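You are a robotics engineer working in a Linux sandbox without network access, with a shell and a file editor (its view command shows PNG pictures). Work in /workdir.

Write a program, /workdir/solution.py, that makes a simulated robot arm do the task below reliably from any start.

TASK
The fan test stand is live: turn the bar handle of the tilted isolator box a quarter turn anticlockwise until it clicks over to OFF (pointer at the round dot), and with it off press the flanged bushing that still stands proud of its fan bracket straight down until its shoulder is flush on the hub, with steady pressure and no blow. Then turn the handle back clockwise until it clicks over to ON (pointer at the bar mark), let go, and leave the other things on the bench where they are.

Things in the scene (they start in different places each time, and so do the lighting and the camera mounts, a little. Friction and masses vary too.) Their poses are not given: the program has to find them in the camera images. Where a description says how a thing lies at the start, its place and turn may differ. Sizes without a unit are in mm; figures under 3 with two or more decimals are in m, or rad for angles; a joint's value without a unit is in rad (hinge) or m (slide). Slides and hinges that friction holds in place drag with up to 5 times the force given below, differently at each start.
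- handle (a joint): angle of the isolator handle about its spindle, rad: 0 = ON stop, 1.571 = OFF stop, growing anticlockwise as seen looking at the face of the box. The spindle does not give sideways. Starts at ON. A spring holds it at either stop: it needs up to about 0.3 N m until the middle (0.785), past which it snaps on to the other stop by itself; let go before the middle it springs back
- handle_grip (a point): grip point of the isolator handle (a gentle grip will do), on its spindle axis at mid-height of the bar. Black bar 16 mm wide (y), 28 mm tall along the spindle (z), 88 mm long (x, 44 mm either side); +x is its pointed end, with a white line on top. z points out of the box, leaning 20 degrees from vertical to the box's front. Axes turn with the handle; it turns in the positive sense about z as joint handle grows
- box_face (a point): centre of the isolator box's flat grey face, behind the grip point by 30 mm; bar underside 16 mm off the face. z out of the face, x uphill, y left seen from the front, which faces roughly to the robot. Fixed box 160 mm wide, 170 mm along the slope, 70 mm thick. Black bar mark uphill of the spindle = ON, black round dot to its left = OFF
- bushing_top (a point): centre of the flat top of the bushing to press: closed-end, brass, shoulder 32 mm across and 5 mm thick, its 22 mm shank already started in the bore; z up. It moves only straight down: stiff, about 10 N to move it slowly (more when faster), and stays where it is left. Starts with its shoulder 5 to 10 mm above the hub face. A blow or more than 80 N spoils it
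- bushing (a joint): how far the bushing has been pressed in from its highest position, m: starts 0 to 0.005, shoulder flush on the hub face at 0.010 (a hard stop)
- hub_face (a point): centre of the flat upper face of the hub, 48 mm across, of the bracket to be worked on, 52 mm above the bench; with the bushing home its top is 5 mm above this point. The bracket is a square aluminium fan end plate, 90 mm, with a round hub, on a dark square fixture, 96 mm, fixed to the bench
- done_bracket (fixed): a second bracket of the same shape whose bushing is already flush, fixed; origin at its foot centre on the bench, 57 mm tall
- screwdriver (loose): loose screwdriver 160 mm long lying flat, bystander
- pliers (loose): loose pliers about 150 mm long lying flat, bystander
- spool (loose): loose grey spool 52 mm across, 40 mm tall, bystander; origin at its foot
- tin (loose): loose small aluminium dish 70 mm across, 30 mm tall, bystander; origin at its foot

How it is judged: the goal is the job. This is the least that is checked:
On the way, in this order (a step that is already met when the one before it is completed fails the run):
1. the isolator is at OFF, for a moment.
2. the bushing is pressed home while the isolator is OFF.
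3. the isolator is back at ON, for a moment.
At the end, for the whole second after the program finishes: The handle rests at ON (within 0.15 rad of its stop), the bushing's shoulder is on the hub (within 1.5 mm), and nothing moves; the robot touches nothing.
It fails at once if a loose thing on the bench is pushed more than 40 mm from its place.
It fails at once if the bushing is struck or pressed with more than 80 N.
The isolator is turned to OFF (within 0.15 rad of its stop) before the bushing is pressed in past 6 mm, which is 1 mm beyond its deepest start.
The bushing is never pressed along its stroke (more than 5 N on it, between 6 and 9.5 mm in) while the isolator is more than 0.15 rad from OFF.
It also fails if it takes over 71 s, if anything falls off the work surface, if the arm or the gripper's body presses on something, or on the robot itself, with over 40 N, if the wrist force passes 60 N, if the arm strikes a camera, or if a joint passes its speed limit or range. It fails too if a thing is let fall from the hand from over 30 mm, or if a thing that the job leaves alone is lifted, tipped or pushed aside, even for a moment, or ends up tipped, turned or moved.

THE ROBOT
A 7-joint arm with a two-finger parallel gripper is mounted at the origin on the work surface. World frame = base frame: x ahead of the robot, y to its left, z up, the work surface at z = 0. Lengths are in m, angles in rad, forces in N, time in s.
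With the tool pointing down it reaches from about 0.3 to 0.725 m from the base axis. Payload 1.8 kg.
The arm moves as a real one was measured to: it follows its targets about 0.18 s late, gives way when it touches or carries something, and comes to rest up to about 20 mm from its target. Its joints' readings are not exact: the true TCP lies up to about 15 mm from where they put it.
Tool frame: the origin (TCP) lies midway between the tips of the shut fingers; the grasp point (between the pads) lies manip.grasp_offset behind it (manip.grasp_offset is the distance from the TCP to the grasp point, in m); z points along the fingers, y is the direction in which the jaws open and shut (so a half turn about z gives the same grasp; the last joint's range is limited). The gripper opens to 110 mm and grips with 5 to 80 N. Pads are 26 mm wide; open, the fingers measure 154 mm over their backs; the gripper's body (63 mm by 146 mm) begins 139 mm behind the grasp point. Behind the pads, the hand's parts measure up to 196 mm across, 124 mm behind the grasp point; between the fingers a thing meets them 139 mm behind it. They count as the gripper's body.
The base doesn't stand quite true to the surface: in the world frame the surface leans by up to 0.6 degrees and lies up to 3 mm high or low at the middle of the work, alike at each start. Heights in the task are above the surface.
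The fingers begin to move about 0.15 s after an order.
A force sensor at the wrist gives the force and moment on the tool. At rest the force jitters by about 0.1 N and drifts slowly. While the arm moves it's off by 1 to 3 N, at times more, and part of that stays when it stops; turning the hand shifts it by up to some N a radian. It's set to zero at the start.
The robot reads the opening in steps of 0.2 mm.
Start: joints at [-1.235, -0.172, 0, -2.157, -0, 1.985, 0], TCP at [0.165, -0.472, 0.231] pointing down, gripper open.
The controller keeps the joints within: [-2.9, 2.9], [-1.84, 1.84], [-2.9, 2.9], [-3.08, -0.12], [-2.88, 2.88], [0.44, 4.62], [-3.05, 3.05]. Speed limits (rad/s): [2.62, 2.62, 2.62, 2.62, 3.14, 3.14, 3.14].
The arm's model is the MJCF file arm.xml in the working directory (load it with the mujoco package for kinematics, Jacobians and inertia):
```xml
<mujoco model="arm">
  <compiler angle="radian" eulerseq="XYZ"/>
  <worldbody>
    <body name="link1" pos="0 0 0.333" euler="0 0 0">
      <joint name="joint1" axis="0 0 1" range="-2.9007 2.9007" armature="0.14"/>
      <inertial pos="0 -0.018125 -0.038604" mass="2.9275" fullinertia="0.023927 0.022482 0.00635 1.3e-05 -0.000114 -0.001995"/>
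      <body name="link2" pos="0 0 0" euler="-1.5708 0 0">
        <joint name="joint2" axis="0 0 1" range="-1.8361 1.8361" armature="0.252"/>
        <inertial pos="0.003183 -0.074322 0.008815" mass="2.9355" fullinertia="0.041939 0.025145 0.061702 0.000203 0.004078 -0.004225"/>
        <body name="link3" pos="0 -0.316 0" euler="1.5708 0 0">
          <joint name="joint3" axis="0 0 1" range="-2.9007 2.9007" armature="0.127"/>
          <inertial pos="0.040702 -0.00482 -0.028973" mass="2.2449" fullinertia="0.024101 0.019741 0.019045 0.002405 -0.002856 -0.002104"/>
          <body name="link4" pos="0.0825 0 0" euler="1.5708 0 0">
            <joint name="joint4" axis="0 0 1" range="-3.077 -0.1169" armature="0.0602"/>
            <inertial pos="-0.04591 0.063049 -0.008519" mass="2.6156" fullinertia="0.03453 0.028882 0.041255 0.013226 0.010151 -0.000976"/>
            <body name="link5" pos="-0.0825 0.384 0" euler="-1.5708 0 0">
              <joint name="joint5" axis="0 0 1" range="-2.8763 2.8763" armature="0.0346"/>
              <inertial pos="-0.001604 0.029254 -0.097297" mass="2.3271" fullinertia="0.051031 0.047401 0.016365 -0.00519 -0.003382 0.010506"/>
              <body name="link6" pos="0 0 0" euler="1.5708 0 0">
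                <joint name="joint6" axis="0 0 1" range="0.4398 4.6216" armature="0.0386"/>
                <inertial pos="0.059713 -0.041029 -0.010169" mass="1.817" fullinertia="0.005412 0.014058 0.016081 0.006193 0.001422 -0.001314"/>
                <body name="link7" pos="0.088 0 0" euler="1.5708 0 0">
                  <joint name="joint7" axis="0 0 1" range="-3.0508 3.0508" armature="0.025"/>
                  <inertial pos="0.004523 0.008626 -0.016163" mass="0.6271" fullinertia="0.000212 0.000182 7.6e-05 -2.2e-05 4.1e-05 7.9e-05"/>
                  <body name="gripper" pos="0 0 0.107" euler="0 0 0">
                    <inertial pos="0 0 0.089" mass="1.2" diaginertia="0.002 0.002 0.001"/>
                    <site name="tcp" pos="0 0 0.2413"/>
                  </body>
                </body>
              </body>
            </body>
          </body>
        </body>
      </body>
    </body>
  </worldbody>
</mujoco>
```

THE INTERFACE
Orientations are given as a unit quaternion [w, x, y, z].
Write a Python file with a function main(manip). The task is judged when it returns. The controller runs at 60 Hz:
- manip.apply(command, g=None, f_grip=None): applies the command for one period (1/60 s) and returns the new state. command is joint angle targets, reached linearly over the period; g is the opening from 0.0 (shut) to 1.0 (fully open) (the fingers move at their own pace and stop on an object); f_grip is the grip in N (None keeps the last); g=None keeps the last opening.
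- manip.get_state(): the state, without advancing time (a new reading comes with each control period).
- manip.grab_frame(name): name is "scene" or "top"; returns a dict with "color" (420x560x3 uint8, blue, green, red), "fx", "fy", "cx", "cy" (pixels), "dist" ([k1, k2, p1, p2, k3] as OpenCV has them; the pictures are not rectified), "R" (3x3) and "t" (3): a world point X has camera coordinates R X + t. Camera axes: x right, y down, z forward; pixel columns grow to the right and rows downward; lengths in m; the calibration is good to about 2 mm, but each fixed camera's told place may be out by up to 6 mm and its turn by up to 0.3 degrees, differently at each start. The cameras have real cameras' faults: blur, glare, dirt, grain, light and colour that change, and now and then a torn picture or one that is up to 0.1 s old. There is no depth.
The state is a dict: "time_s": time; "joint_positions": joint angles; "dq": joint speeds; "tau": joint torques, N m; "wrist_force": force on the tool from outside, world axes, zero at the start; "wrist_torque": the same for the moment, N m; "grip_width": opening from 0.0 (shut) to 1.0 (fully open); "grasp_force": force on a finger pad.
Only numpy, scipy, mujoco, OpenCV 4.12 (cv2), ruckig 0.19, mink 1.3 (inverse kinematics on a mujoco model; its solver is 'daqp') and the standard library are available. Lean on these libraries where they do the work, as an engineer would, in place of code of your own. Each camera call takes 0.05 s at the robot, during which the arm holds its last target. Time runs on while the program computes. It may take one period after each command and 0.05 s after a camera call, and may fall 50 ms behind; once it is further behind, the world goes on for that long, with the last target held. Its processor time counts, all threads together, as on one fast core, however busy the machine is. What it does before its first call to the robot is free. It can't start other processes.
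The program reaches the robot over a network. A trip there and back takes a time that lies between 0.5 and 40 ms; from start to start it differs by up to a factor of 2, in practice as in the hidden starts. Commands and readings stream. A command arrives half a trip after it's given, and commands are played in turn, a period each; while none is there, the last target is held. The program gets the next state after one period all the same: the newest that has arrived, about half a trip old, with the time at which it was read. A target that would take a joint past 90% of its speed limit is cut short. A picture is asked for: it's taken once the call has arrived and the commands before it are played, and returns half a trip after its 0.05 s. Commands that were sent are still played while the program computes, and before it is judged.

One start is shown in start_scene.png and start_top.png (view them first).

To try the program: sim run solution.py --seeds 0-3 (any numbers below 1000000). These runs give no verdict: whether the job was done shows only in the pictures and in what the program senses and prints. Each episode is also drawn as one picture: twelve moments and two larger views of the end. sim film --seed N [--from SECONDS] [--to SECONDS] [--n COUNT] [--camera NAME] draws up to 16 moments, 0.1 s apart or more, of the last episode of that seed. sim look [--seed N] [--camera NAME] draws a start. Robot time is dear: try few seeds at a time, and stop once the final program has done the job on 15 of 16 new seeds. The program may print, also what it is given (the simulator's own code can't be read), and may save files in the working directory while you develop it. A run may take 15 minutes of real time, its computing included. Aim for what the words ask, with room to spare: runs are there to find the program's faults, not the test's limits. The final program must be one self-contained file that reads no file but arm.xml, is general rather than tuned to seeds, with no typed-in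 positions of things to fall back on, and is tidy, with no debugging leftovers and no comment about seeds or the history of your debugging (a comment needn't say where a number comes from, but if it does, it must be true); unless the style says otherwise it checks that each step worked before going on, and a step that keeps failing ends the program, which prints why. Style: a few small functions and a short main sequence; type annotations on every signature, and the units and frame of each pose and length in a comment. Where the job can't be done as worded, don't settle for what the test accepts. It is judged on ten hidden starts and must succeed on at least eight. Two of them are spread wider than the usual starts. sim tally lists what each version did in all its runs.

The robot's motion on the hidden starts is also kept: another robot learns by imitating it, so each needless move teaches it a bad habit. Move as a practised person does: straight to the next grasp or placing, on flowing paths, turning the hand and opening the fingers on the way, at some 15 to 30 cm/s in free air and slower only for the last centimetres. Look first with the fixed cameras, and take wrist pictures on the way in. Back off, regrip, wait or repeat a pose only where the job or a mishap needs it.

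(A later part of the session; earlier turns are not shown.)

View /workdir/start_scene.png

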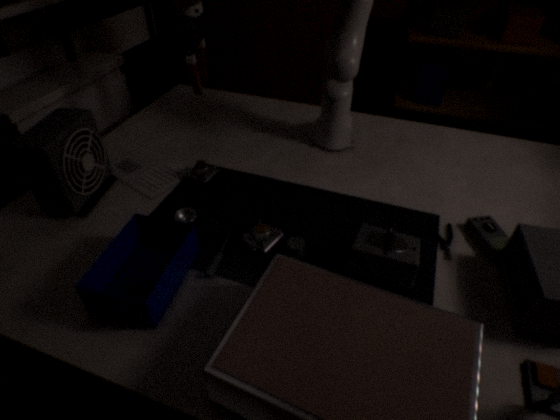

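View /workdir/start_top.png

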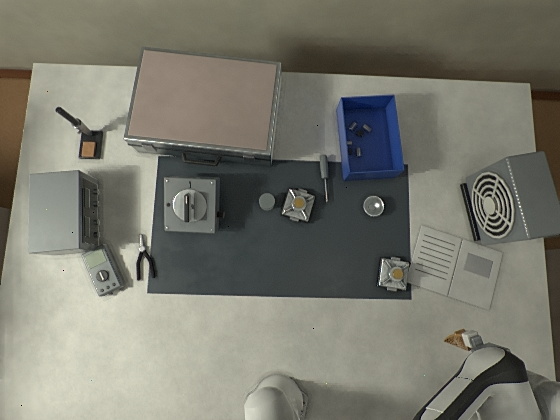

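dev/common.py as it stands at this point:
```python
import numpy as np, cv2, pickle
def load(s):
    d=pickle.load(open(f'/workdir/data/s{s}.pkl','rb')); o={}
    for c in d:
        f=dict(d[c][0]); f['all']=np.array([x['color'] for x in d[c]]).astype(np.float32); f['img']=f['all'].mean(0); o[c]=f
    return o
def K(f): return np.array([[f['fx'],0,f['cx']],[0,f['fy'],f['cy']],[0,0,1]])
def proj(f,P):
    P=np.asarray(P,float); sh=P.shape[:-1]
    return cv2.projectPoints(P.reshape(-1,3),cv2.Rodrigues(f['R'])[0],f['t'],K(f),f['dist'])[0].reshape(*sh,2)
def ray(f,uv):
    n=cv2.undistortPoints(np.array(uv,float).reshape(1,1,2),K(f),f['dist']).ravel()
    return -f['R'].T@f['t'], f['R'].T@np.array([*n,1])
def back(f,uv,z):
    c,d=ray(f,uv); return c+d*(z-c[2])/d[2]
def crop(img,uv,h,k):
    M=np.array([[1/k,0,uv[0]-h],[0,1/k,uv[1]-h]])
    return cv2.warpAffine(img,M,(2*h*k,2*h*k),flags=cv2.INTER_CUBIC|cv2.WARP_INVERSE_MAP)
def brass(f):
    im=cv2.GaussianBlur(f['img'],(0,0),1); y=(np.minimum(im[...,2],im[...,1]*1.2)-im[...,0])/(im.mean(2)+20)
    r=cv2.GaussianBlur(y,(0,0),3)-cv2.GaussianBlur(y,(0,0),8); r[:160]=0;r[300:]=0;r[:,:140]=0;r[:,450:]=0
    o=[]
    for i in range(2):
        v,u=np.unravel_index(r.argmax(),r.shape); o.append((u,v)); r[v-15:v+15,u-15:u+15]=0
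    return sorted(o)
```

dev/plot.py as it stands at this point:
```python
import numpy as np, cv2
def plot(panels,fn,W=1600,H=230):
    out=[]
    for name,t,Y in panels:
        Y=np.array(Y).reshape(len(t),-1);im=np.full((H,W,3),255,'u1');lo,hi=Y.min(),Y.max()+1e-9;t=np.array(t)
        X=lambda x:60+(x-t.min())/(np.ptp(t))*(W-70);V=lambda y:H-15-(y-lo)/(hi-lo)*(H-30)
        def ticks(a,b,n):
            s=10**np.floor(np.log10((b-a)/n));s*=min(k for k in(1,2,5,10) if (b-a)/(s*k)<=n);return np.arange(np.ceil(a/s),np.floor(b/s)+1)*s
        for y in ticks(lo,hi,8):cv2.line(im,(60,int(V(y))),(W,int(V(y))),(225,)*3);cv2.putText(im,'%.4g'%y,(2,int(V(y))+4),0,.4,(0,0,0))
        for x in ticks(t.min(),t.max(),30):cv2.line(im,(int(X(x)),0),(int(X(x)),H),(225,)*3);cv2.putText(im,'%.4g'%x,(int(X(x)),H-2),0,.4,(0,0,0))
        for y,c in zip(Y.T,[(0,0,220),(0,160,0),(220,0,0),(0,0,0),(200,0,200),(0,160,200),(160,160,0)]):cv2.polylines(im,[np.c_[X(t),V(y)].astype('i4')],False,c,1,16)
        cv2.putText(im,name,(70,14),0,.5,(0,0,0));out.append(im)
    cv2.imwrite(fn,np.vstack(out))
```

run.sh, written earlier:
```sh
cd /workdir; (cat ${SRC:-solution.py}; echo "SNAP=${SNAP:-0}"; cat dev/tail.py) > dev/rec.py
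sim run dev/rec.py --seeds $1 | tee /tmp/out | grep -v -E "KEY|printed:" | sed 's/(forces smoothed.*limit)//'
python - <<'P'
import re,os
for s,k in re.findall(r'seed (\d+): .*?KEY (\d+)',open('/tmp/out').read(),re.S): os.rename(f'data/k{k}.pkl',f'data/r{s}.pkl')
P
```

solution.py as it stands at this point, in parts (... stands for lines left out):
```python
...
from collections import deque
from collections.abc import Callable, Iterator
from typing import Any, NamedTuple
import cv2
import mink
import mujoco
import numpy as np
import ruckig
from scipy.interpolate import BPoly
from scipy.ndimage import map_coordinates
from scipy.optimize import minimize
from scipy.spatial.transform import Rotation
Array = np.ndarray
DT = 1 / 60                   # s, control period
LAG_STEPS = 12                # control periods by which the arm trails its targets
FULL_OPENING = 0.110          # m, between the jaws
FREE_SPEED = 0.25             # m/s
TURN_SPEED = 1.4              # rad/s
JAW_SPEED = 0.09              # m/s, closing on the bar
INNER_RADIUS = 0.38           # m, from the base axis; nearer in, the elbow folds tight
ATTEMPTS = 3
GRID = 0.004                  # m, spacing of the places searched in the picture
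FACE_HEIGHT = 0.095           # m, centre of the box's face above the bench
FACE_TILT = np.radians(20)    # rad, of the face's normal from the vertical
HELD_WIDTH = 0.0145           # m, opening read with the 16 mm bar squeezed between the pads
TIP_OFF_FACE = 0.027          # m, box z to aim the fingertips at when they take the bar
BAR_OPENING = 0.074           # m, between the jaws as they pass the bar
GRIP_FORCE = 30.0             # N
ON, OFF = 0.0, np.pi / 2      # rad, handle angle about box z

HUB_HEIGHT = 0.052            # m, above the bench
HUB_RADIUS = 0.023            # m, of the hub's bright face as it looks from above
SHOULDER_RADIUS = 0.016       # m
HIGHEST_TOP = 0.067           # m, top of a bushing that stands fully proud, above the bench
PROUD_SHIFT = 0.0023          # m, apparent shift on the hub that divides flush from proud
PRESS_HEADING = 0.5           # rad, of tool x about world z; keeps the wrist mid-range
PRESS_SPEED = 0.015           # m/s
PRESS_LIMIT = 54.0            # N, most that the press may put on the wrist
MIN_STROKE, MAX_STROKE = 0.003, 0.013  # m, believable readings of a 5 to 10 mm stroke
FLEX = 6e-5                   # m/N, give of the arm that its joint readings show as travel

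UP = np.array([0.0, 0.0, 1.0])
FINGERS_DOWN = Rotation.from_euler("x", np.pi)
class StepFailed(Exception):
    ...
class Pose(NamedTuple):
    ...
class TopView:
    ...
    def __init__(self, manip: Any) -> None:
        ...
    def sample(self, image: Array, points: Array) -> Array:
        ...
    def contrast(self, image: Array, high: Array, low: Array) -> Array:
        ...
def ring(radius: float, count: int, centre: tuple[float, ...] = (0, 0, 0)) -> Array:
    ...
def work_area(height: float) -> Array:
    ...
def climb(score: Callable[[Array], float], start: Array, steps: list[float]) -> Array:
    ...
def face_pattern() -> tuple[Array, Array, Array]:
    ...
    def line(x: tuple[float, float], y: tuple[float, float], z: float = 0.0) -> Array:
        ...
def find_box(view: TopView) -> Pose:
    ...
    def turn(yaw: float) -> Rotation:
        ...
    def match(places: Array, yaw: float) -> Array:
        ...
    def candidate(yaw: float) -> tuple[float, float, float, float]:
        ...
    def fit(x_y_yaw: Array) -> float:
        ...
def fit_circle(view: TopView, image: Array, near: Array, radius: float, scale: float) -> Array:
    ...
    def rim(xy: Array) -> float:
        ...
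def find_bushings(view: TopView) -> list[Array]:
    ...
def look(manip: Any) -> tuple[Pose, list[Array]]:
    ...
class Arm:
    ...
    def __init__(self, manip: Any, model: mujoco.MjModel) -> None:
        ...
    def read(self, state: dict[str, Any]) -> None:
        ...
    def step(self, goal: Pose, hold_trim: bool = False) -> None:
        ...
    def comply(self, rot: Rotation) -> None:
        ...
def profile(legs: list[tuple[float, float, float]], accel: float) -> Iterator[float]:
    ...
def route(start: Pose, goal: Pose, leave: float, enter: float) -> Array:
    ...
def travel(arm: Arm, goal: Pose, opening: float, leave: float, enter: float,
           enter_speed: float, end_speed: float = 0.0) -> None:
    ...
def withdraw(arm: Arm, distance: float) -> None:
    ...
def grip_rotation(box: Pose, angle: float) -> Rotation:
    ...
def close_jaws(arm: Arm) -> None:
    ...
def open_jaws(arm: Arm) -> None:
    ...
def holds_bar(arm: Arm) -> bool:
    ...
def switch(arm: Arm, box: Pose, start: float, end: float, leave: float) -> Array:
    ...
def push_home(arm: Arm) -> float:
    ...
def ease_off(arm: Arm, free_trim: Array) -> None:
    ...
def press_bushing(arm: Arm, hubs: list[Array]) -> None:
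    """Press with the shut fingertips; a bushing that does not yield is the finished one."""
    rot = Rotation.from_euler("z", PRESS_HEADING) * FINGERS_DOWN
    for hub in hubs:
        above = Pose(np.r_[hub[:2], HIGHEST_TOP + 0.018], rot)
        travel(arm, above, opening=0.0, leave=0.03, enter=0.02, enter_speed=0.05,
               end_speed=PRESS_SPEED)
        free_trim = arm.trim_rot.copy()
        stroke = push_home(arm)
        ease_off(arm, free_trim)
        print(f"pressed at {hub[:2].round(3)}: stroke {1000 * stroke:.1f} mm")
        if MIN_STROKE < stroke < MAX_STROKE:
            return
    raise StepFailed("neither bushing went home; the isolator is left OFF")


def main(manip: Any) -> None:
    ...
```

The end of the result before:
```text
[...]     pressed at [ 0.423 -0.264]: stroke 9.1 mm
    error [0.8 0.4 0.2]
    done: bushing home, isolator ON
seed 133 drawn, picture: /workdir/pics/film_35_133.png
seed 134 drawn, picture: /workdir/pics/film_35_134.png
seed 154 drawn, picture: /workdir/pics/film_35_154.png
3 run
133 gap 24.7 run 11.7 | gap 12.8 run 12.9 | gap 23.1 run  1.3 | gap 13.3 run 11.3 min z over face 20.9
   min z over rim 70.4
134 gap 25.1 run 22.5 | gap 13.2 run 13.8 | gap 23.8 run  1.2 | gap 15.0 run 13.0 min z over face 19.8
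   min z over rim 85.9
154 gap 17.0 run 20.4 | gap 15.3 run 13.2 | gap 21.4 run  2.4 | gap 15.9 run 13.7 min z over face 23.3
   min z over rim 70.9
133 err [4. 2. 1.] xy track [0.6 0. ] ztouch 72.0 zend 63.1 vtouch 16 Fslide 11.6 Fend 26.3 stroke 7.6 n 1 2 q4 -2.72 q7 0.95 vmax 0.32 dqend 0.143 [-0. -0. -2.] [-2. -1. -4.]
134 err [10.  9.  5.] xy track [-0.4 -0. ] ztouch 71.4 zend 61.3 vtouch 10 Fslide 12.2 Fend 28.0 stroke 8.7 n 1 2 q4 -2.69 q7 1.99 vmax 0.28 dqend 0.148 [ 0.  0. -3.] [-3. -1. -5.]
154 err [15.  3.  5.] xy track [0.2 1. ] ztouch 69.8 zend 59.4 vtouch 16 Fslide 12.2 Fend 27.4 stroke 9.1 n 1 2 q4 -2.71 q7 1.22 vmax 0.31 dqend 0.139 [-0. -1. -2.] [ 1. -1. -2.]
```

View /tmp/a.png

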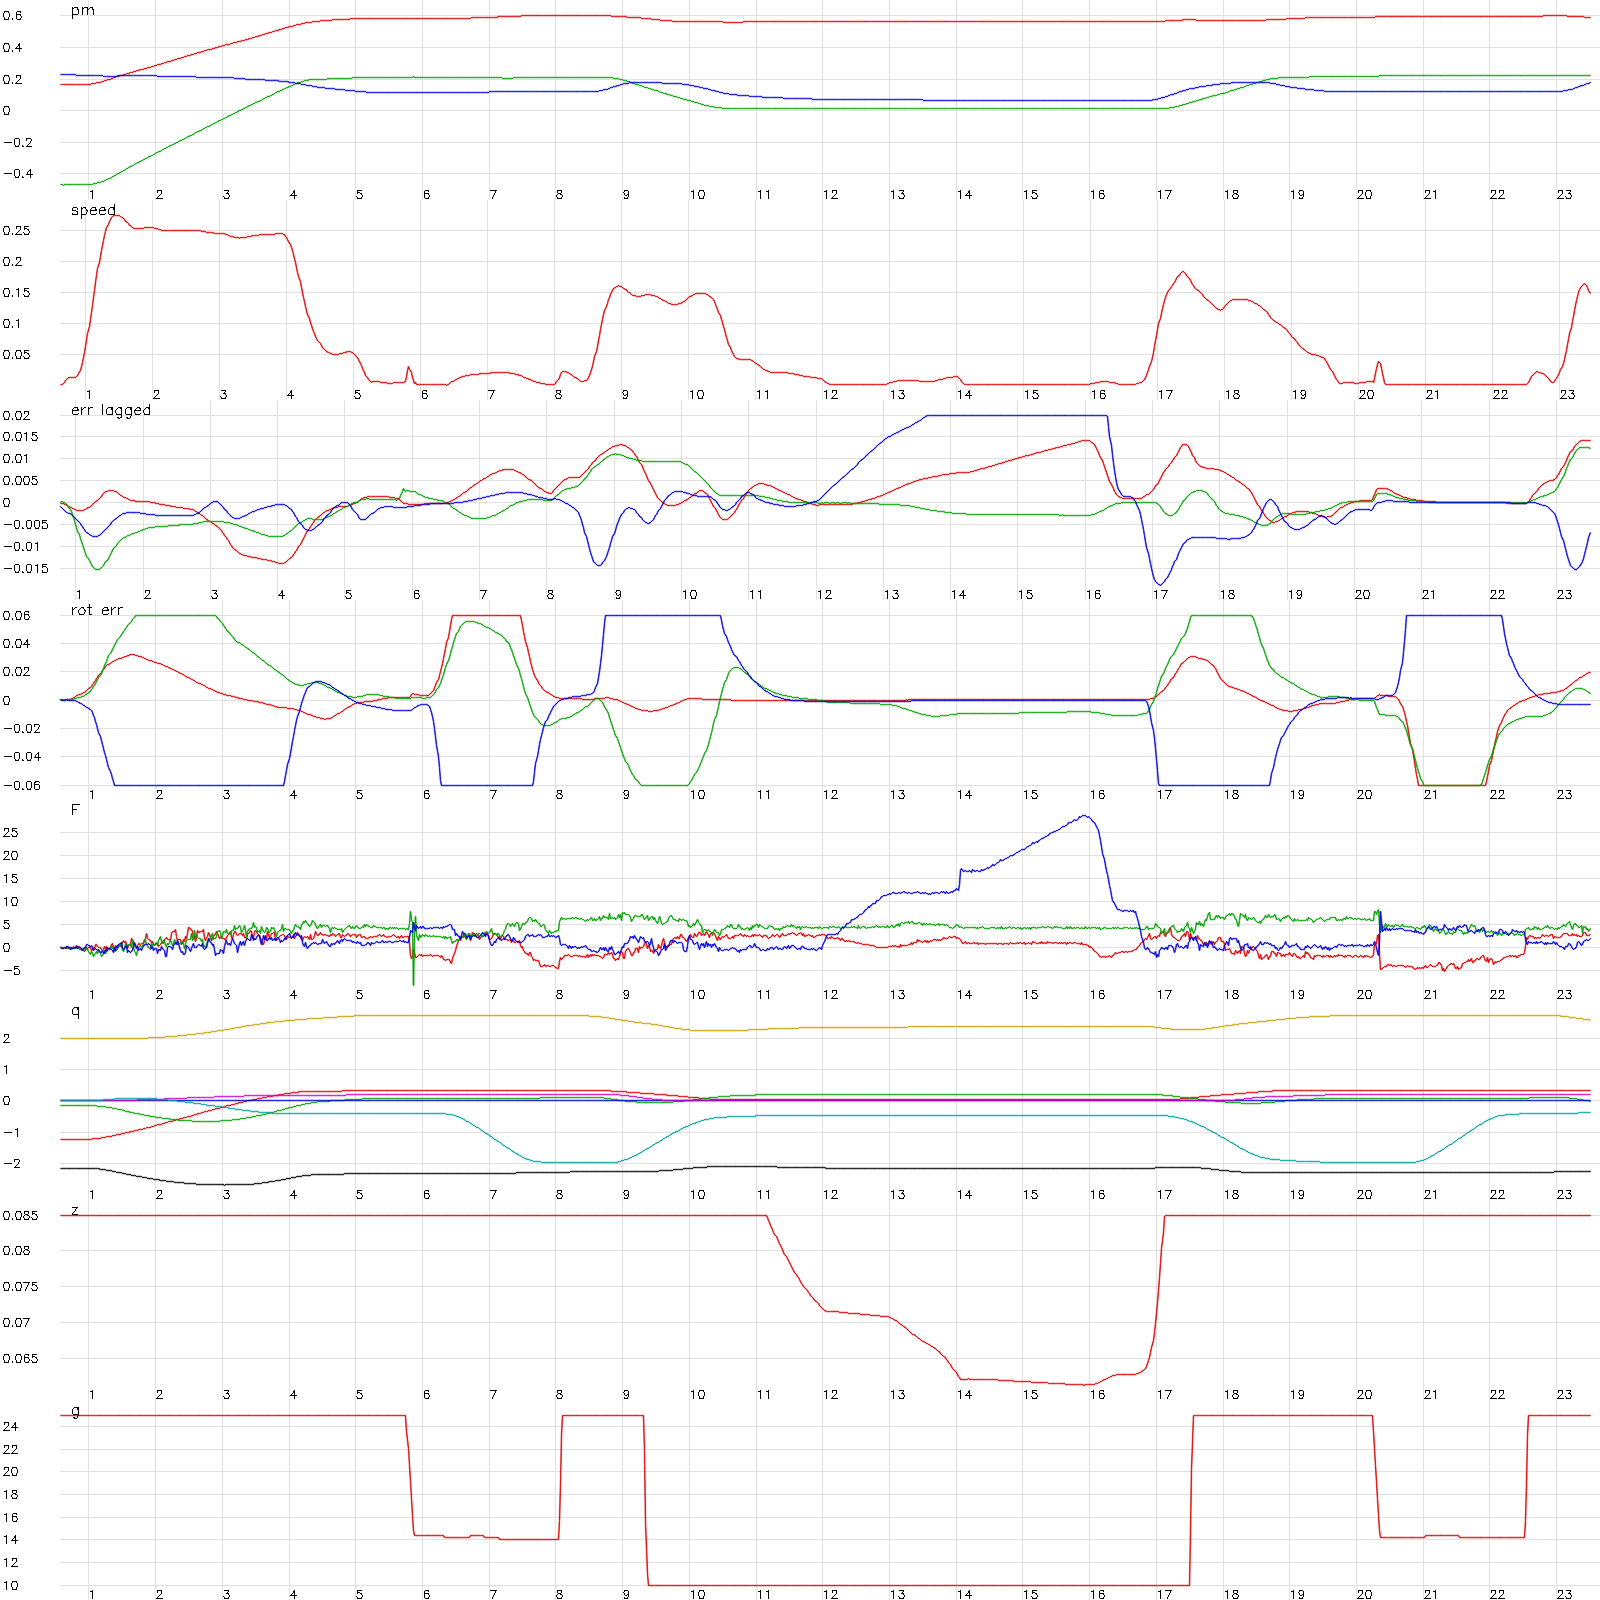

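```bash
cd /workdir/dev; python - <<'E'
from common import *
d=load(0)
def tri(a,b):
    c,r=ray(d['top'],a);e,q=ray(d['scene'],b);s=np.linalg.lstsq(np.c_[r,-q],e-c,rcond=None);print((c+r*s[0][0]).round(3),np.sqrt(s[1]).round(3))
tri((273,147),(272,251));tri((122,139),(469,321));tri((345,172),(193,219));tri((413,166),(128,212));tri((507,147),(57,101))
E
```

```text
[0.755 0.037 0.141] [0.024]
[0.784 0.493 0.141] [0.003]
[ 0.687 -0.182  0.104] [0.01]
[ 0.712 -0.401  0.083] [0.005]
[ 0.674 -0.525  0.378] [0.01]
```

```bash
cd /workdir; python - <<'E'
s=open('solution.py').read()
def rep(a,b):
    global s
    assert s.count(a)==1,a
    s=s.replace(a,b)
rep("PRESS_HEADING = 0.5           # rad, of tool x about world z; keeps the wrist mid-range","LEAST_HEADING = 0.5           # rad, of tool x about world z; keeps the hand clear of the fan")
rep('''    rot = Rotation.from_euler("z", PRESS_HEADING) * FINGERS_DOWN
    for hub in hubs:
        above = Pose(np.r_[hub[:2], HIGHEST_TOP + 0.018], rot)
''','''    for hub in hubs:
        # The hand swings round with the base, which spares the wrist a turn there and back.
        swing = np.arctan2(hub[1], hub[0]) - np.arctan2(arm.goal.pos[1], arm.goal.pos[0])
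        heading = max(LEAST_HEADING, arm.goal.rot.as_euler("ZYX")[0] + swing)  # rad
        above = Pose(np.r_[hub[:2], HIGHEST_TOP + 0.018],
                     Rotation.from_euler("z", heading) * FINGERS_DOWN)
''')
open('solution.py','w').write(s)
E
sim run solution.py --seeds 1000-1007 | grep -v printed: | sed 's/(forces smoothed.*limit)//'
```

```text
seed 1000: ran (25.17 s, 0.22 s of it while the program computed)
  peaks : {'wrist_N': 27.71, 'joint_speed': 0.46}
    pressed at [ 0.396 -0.328]: stroke 5.6 mm
    done: bushing home, isolator ON
seed 1001: ran (23.57 s, 0.1 s of it while the program computed)
  peaks : {'wrist_N': 28.22, 'joint_speed': 0.47}
    pressed at [ 0.45  -0.271]: stroke 9.3 mm
    done: bushing home, isolator ON
seed 1002: ran (24.0 s, 0.1 s of it while the program computed)
  peaks : {'wrist_N': 28.08, 'joint_speed': 0.46}
    pressed at [ 0.451 -0.087]: stroke 5.2 mm
    done: bushing home, isolator ON
seed 1003: ran (27.58 s, 0.13 s of it while the program computed)
  peaks : {'wrist_N': 36.43, 'joint_speed': 0.46}
    pressed at [ 0.547 -0.364]: stroke 7.7 mm
    done: bushing home, isolator ON
seed 1004: ran (24.95 s, 0.26 s of it while the program computed)
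  peaks : {'wrist_N': 28.29, 'joint_speed': 0.47}
    pressed at [ 0.51  -0.122]: stroke 8.6 mm
    done: bushing home, isolator ON
seed 1005: ran (25.14 s, 0.08 s of it while the program computed)
  peaks : {'wrist_N': 27.44, 'joint_speed': 0.47}
    pressed at [ 0.591 -0.16 ]: stroke 8.2 mm
    done: bushing home, isolator ON
seed 1006: ran (24.67 s, 0.2 s of it while the program computed)
  peaks : {'wrist_N': 28.03, 'joint_speed': 0.47}
    pressed at [ 0.431 -0.313]: stroke 8.1 mm
    done: bushing home, isolator ON
seed 1007: ran (25.6 s, 0.21 s of it while the program computed)
  peaks : {'wrist_N': 27.72, 'joint_speed': 0.47}
    pressed at [ 0.529 -0.096]: stroke 7.8 mm
    done: bushing home, isolator ON
seed 1000 drawn, picture: /workdir/pics/film_43_1000.png
seed 1001 drawn, picture: /workdir/pics/film_43_1001.png
seed 1002 drawn, picture: /workdir/pics/film_43_1002.png
seed 1003 drawn, picture: /workdir/pics/film_43_1003.png
seed 1004 drawn, picture: /workdir/pics/film_43_1004.png
seed 1005 drawn, picture: /workdir/pics/film_43_1005.png
seed 1006 drawn, picture: /workdir/pics/film_43_1006.png
seed 1007 drawn, picture: /workdir/pics/film_43_1007.png
8 run
```

```bash
cd /workdir; SNAP=1 bash dev/run.sh 1003; cd dev; python a3.py 1003; python - <<'E'
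from common import *;from plot import plot
D=pickle.load(open('../data/r1003.pkl','rb'));_,i,j,_=[e for e in D['E'] if e[0]=='push_home'][0];L=D['L'][i-24:j];A={k:np.array([l[k] for l in L]) for k in L[0]};t=A['time_s']
F=A['wrist_force']-np.median(A['wrist_force'][:24],0)
plot([('F',t,F),('z, corrected',t,np.c_[A['pm'][:,2],A['pm'][:,2]+6e-5*F[:,2]].clip(0,.078)),('xy',t,A['pm'][:,:2]-A['pm'][-1,:2]),('er',t,A['er'])],'/tmp/a.png')
E
```

View /tmp/a.png

View /tmp/b0.png

```text
seed 1003: ran (28.51 s, 0.13 s of it while the program computed)
  peaks : {'wrist_N': 36.45, 'joint_speed': 0.46}
    error [3.9 3.8 1.4]
    pressed at [ 0.547 -0.364]: stroke 7.7 mm
    error [0.4 0.2 0.1]
    done: bushing home, isolator ON
seed 1003 drawn, picture: /workdir/pics/film_44_1003.png
1 run
1003 err [4. 4. 1.] xy track [ 1.9 -1.2] ztouch 71.6 zend 62.0 vtouch 24 Fslide 11.8 Fend 35.9 stroke 7.7 n 1 2 q4 -2.78 q7 1.13 vmax 0.31 dqend 0.140 [-0.  0. -3.] [ 1. -0. -3.]
```

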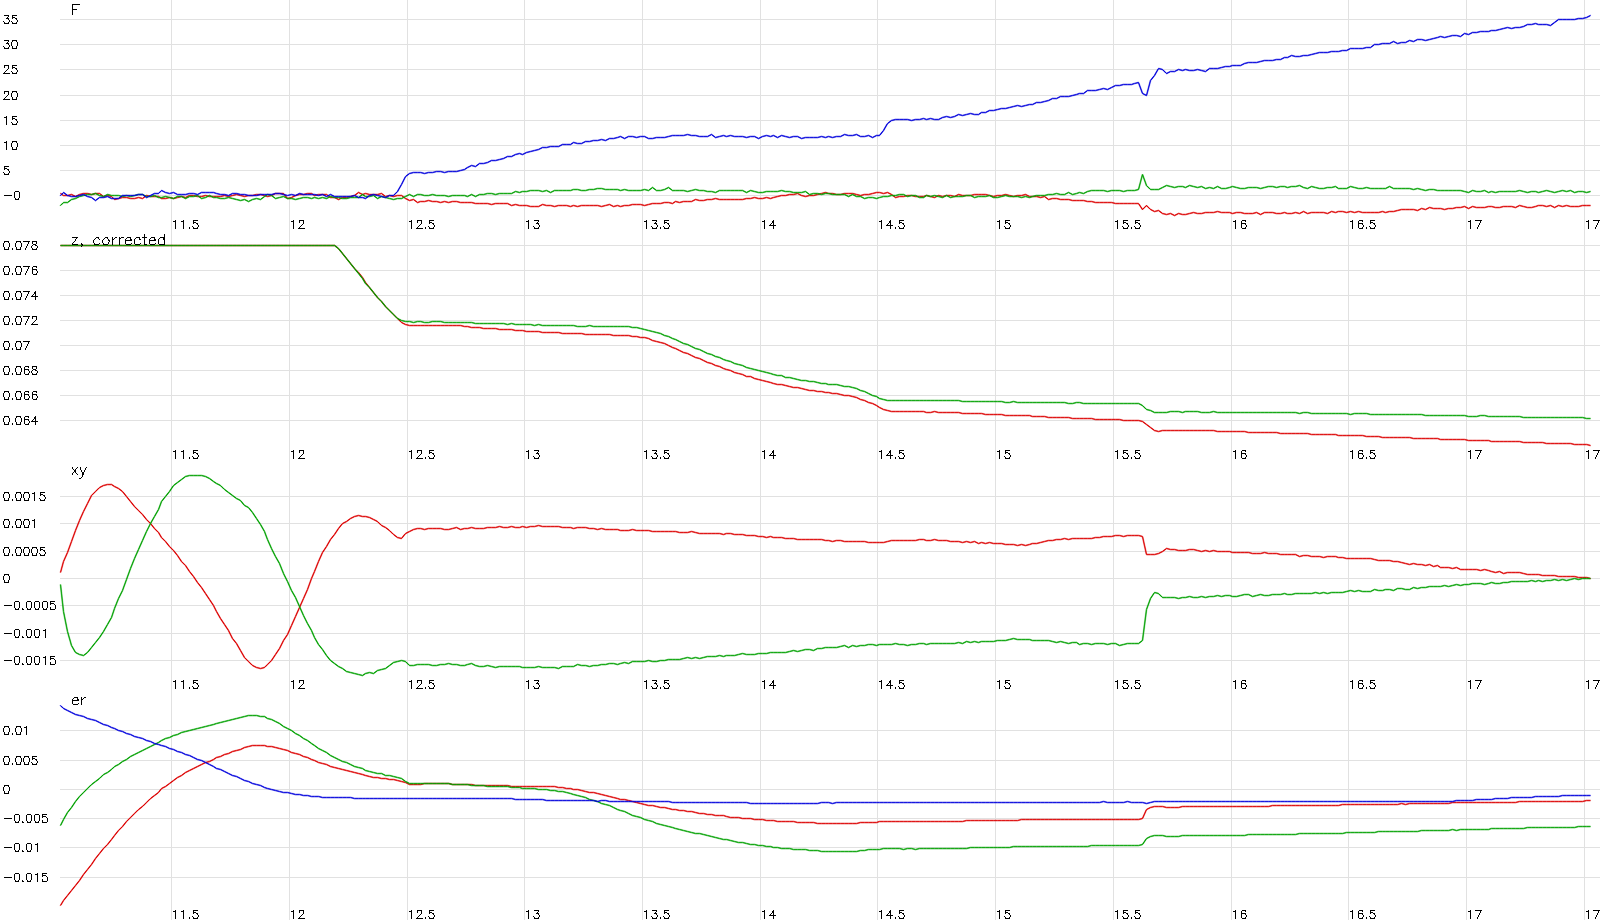

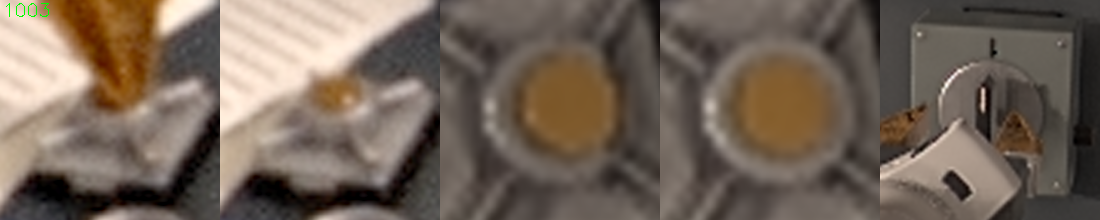

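```bash
cd /workdir; sim run solution.py --seeds 1008-1015 | grep -v -E "printed:|drawn" | sed 's/(forces smoothed.*limit)//'; sim tally solution.py; python - <<'E'
import cv2,glob,numpy as np
T=[]
for s in range(1000,1016):
    f=sorted(glob.glob(f'pics/film_*_{s}.png'))[0];im=cv2.imread(f)
    T.append(cv2.putText(np.hstack([cv2.resize(im[820:1000,120:470],(437,225),interpolation=3),cv2.resize(im[830:1010,740:1090],(437,225),interpolation=3)]),str(s),(4,18),0,.6,(0,255,0)))
cv2.imwrite('/tmp/a.png',np.vstack([np.hstack(T[i:i+2]) for i in range(0,16,2)]))
E
ls pics/*1012*
```

View /tmp/a.png

```text
seed 1008: ran (23.04 s, 0.09 s of it while the program computed)
  peaks : {'wrist_N': 27.58, 'joint_speed': 0.46}
    pressed at [ 0.419 -0.154]: stroke 6.2 mm
    done: bushing home, isolator ON
seed 1009: ran (24.24 s, 0.2 s of it while the program computed)
  peaks : {'wrist_N': 28.14, 'joint_speed': 0.47}
    pressed at [ 0.471 -0.014]: stroke 8.9 mm
    done: bushing home, isolator ON
seed 1010: ran (22.89 s, 0.09 s of it while the program computed)
  peaks : {'wrist_N': 27.18, 'joint_speed': 0.47}
    pressed at [ 0.482 -0.105]: stroke 5.2 mm
    done: bushing home, isolator ON
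seed 1011: ran (23.14 s, 0.22 s of it while the program computed)
  peaks : {'wrist_N': 26.03, 'joint_speed': 0.46}
    pressed at [ 0.567 -0.122]: stroke 7.1 mm
    done: bushing home, isolator ON
seed 1012: ran (23.35 s, 0.19 s of it while the program computed)
  peaks : {'wrist_N': 27.32, 'joint_speed': 0.46}
    pressed at [ 0.571 -0.073]: stroke 7.1 mm
    done: bushing home, isolator ON
seed 1013: ran (24.85 s, 0.21 s of it while the program computed)
  peaks : {'wrist_N': 27.54, 'joint_speed': 0.47}
    pressed at [ 0.56  -0.357]: stroke 6.9 mm
    done: bushing home, isolator ON
seed 1014: ran (25.39 s, 0.17 s of it while the program computed)
  peaks : {'wrist_N': 27.39, 'joint_speed': 0.47}
    pressed at [ 0.61  -0.106]: stroke 8.0 mm
    done: bushing home, isolator ON
seed 1015: ran (25.05 s, 0.27 s of it while the program computed)
  peaks : {'wrist_N': 27.8, 'joint_speed': 0.47}
    pressed at [ 0.428 -0.244]: stroke 6.9 mm
    done: bushing home, isolator ON
8 run
version 1, dev/cap.py: 4 runs, on seeds 0-3; peak wrist force 0 N, highest fall 0 mm, largest shift of a thing to be left alone 0 mm
version 2, dev/cap.py: 12 runs, on seeds 4-15; peak wrist force 0 N, highest fall 0 mm, largest shift of a thing to be left alone 0 mm
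version 3, dev/exp1.py: 1 runs, on seeds 6; peak wrist force 56 N, highest fall 0 mm, largest shift of a thing to be left alone 0 mm
version 4, dev/rec.py: 2 runs, on seeds 0-1; peak wrist force 38 N, highest fall 0 mm, largest shift of a thing to be left alone 0 mm
version 5, dev/rec.py: 6 runs, on seeds 2-7; peak wrist force 28 N, highest fall 0 mm, largest shift of a thing to be left alone 0 mm
version 6, dev/rec.py: 1 runs, on seeds 8; peak wrist force 53 N, highest fall 0 mm, largest shift of a thing to be left alone 0 mm
version 7, dev/rec.py: 5 runs, on seeds 116,127,134,139,162; peak wrist force 28 N, highest fall 0 mm, largest shift of a thing to be left alone 0 mm
version 8, dev/rec.py: 1 runs, on seeds 9; peak wrist force 28 N, highest fall 0 mm, largest shift of a thing to be left alone 0 mm
version 9, dev/rec.py: 3 runs, on seeds 133-134,154; peak wrist force 28 N, highest fall 0 mm, largest shift of a thing to be left alone 0 mm
version 10, solution.py as it stands: 16 runs, on seeds 1000-1015; peak wrist force 36 N, highest fall 0 mm, largest shift of a thing to be left alone 0 mm
version 11, dev/rec.py: 1 runs, on seeds 1003; peak wrist force 36 N, highest fall 0 mm, largest shift of a thing to be left alone 0 mm
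pics/film_52_1012.png
```

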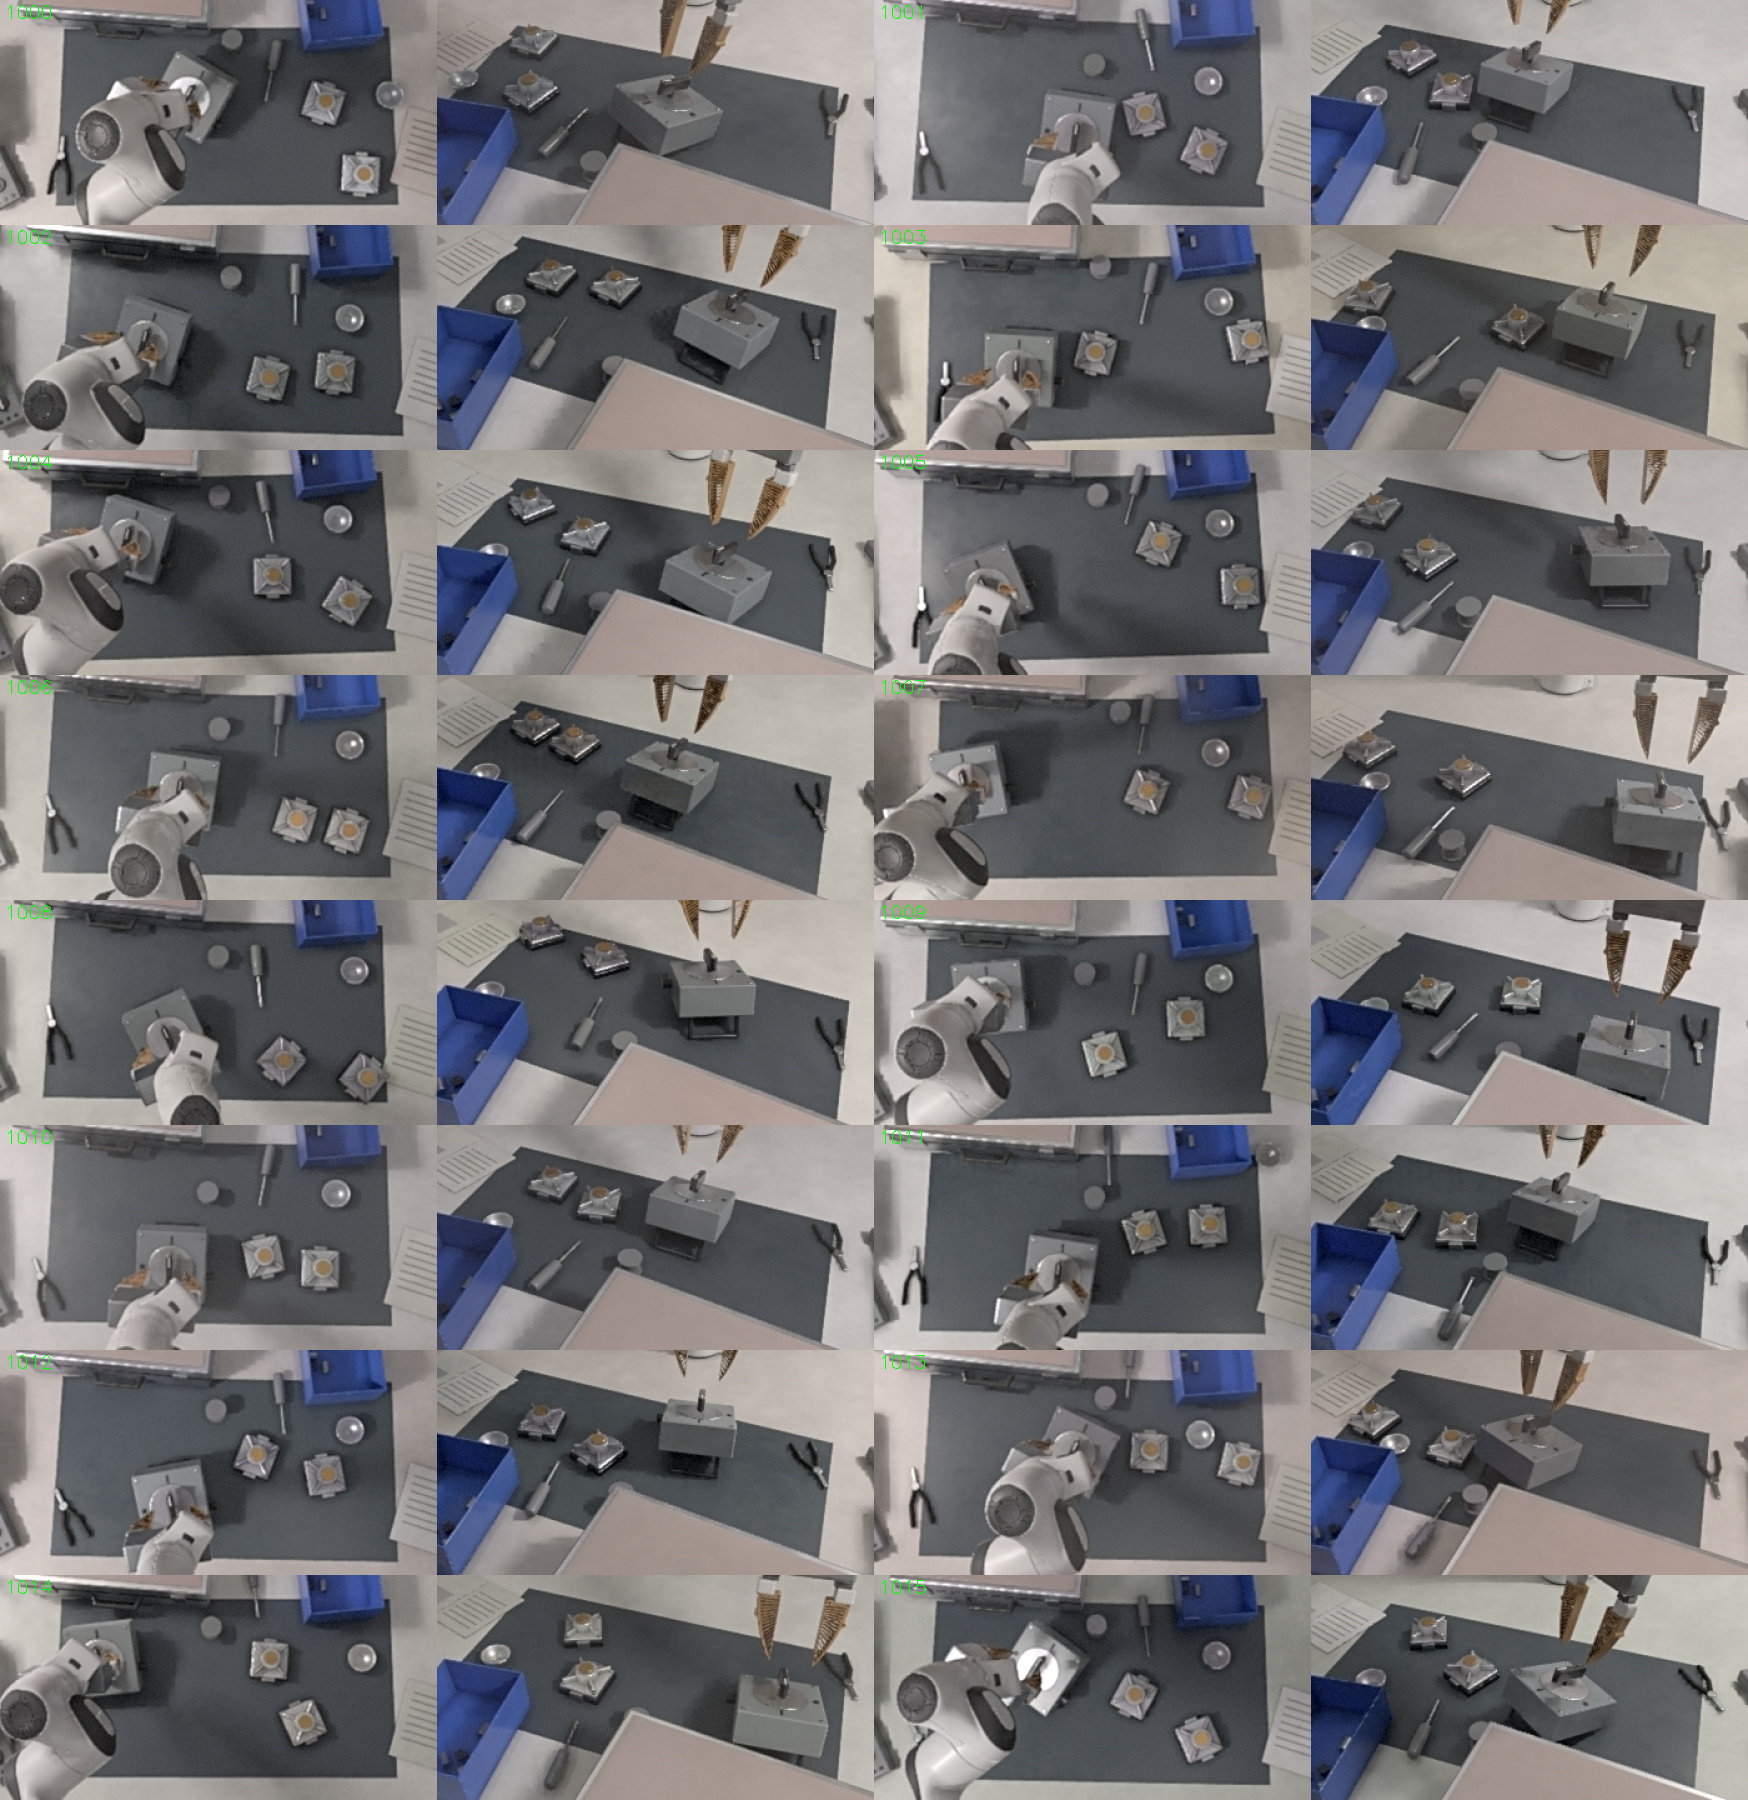

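```bash
cd /workdir; p=$(sim film --seed 1015 --from 4 --to 23 --n 12 --camera top | grep -o '/workdir.*png'); cp $p /tmp/a.png; rm -rf __pycache__; grep -n -i -E "seed|debug" solution.py
```

View /tmp/a.png

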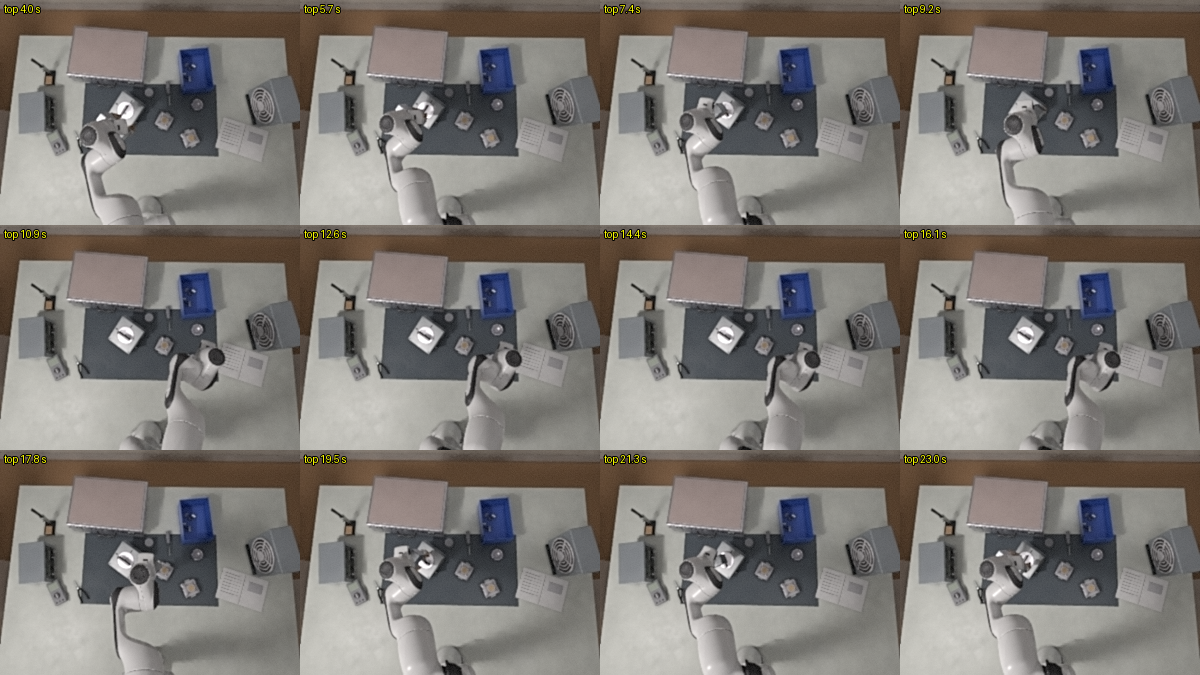

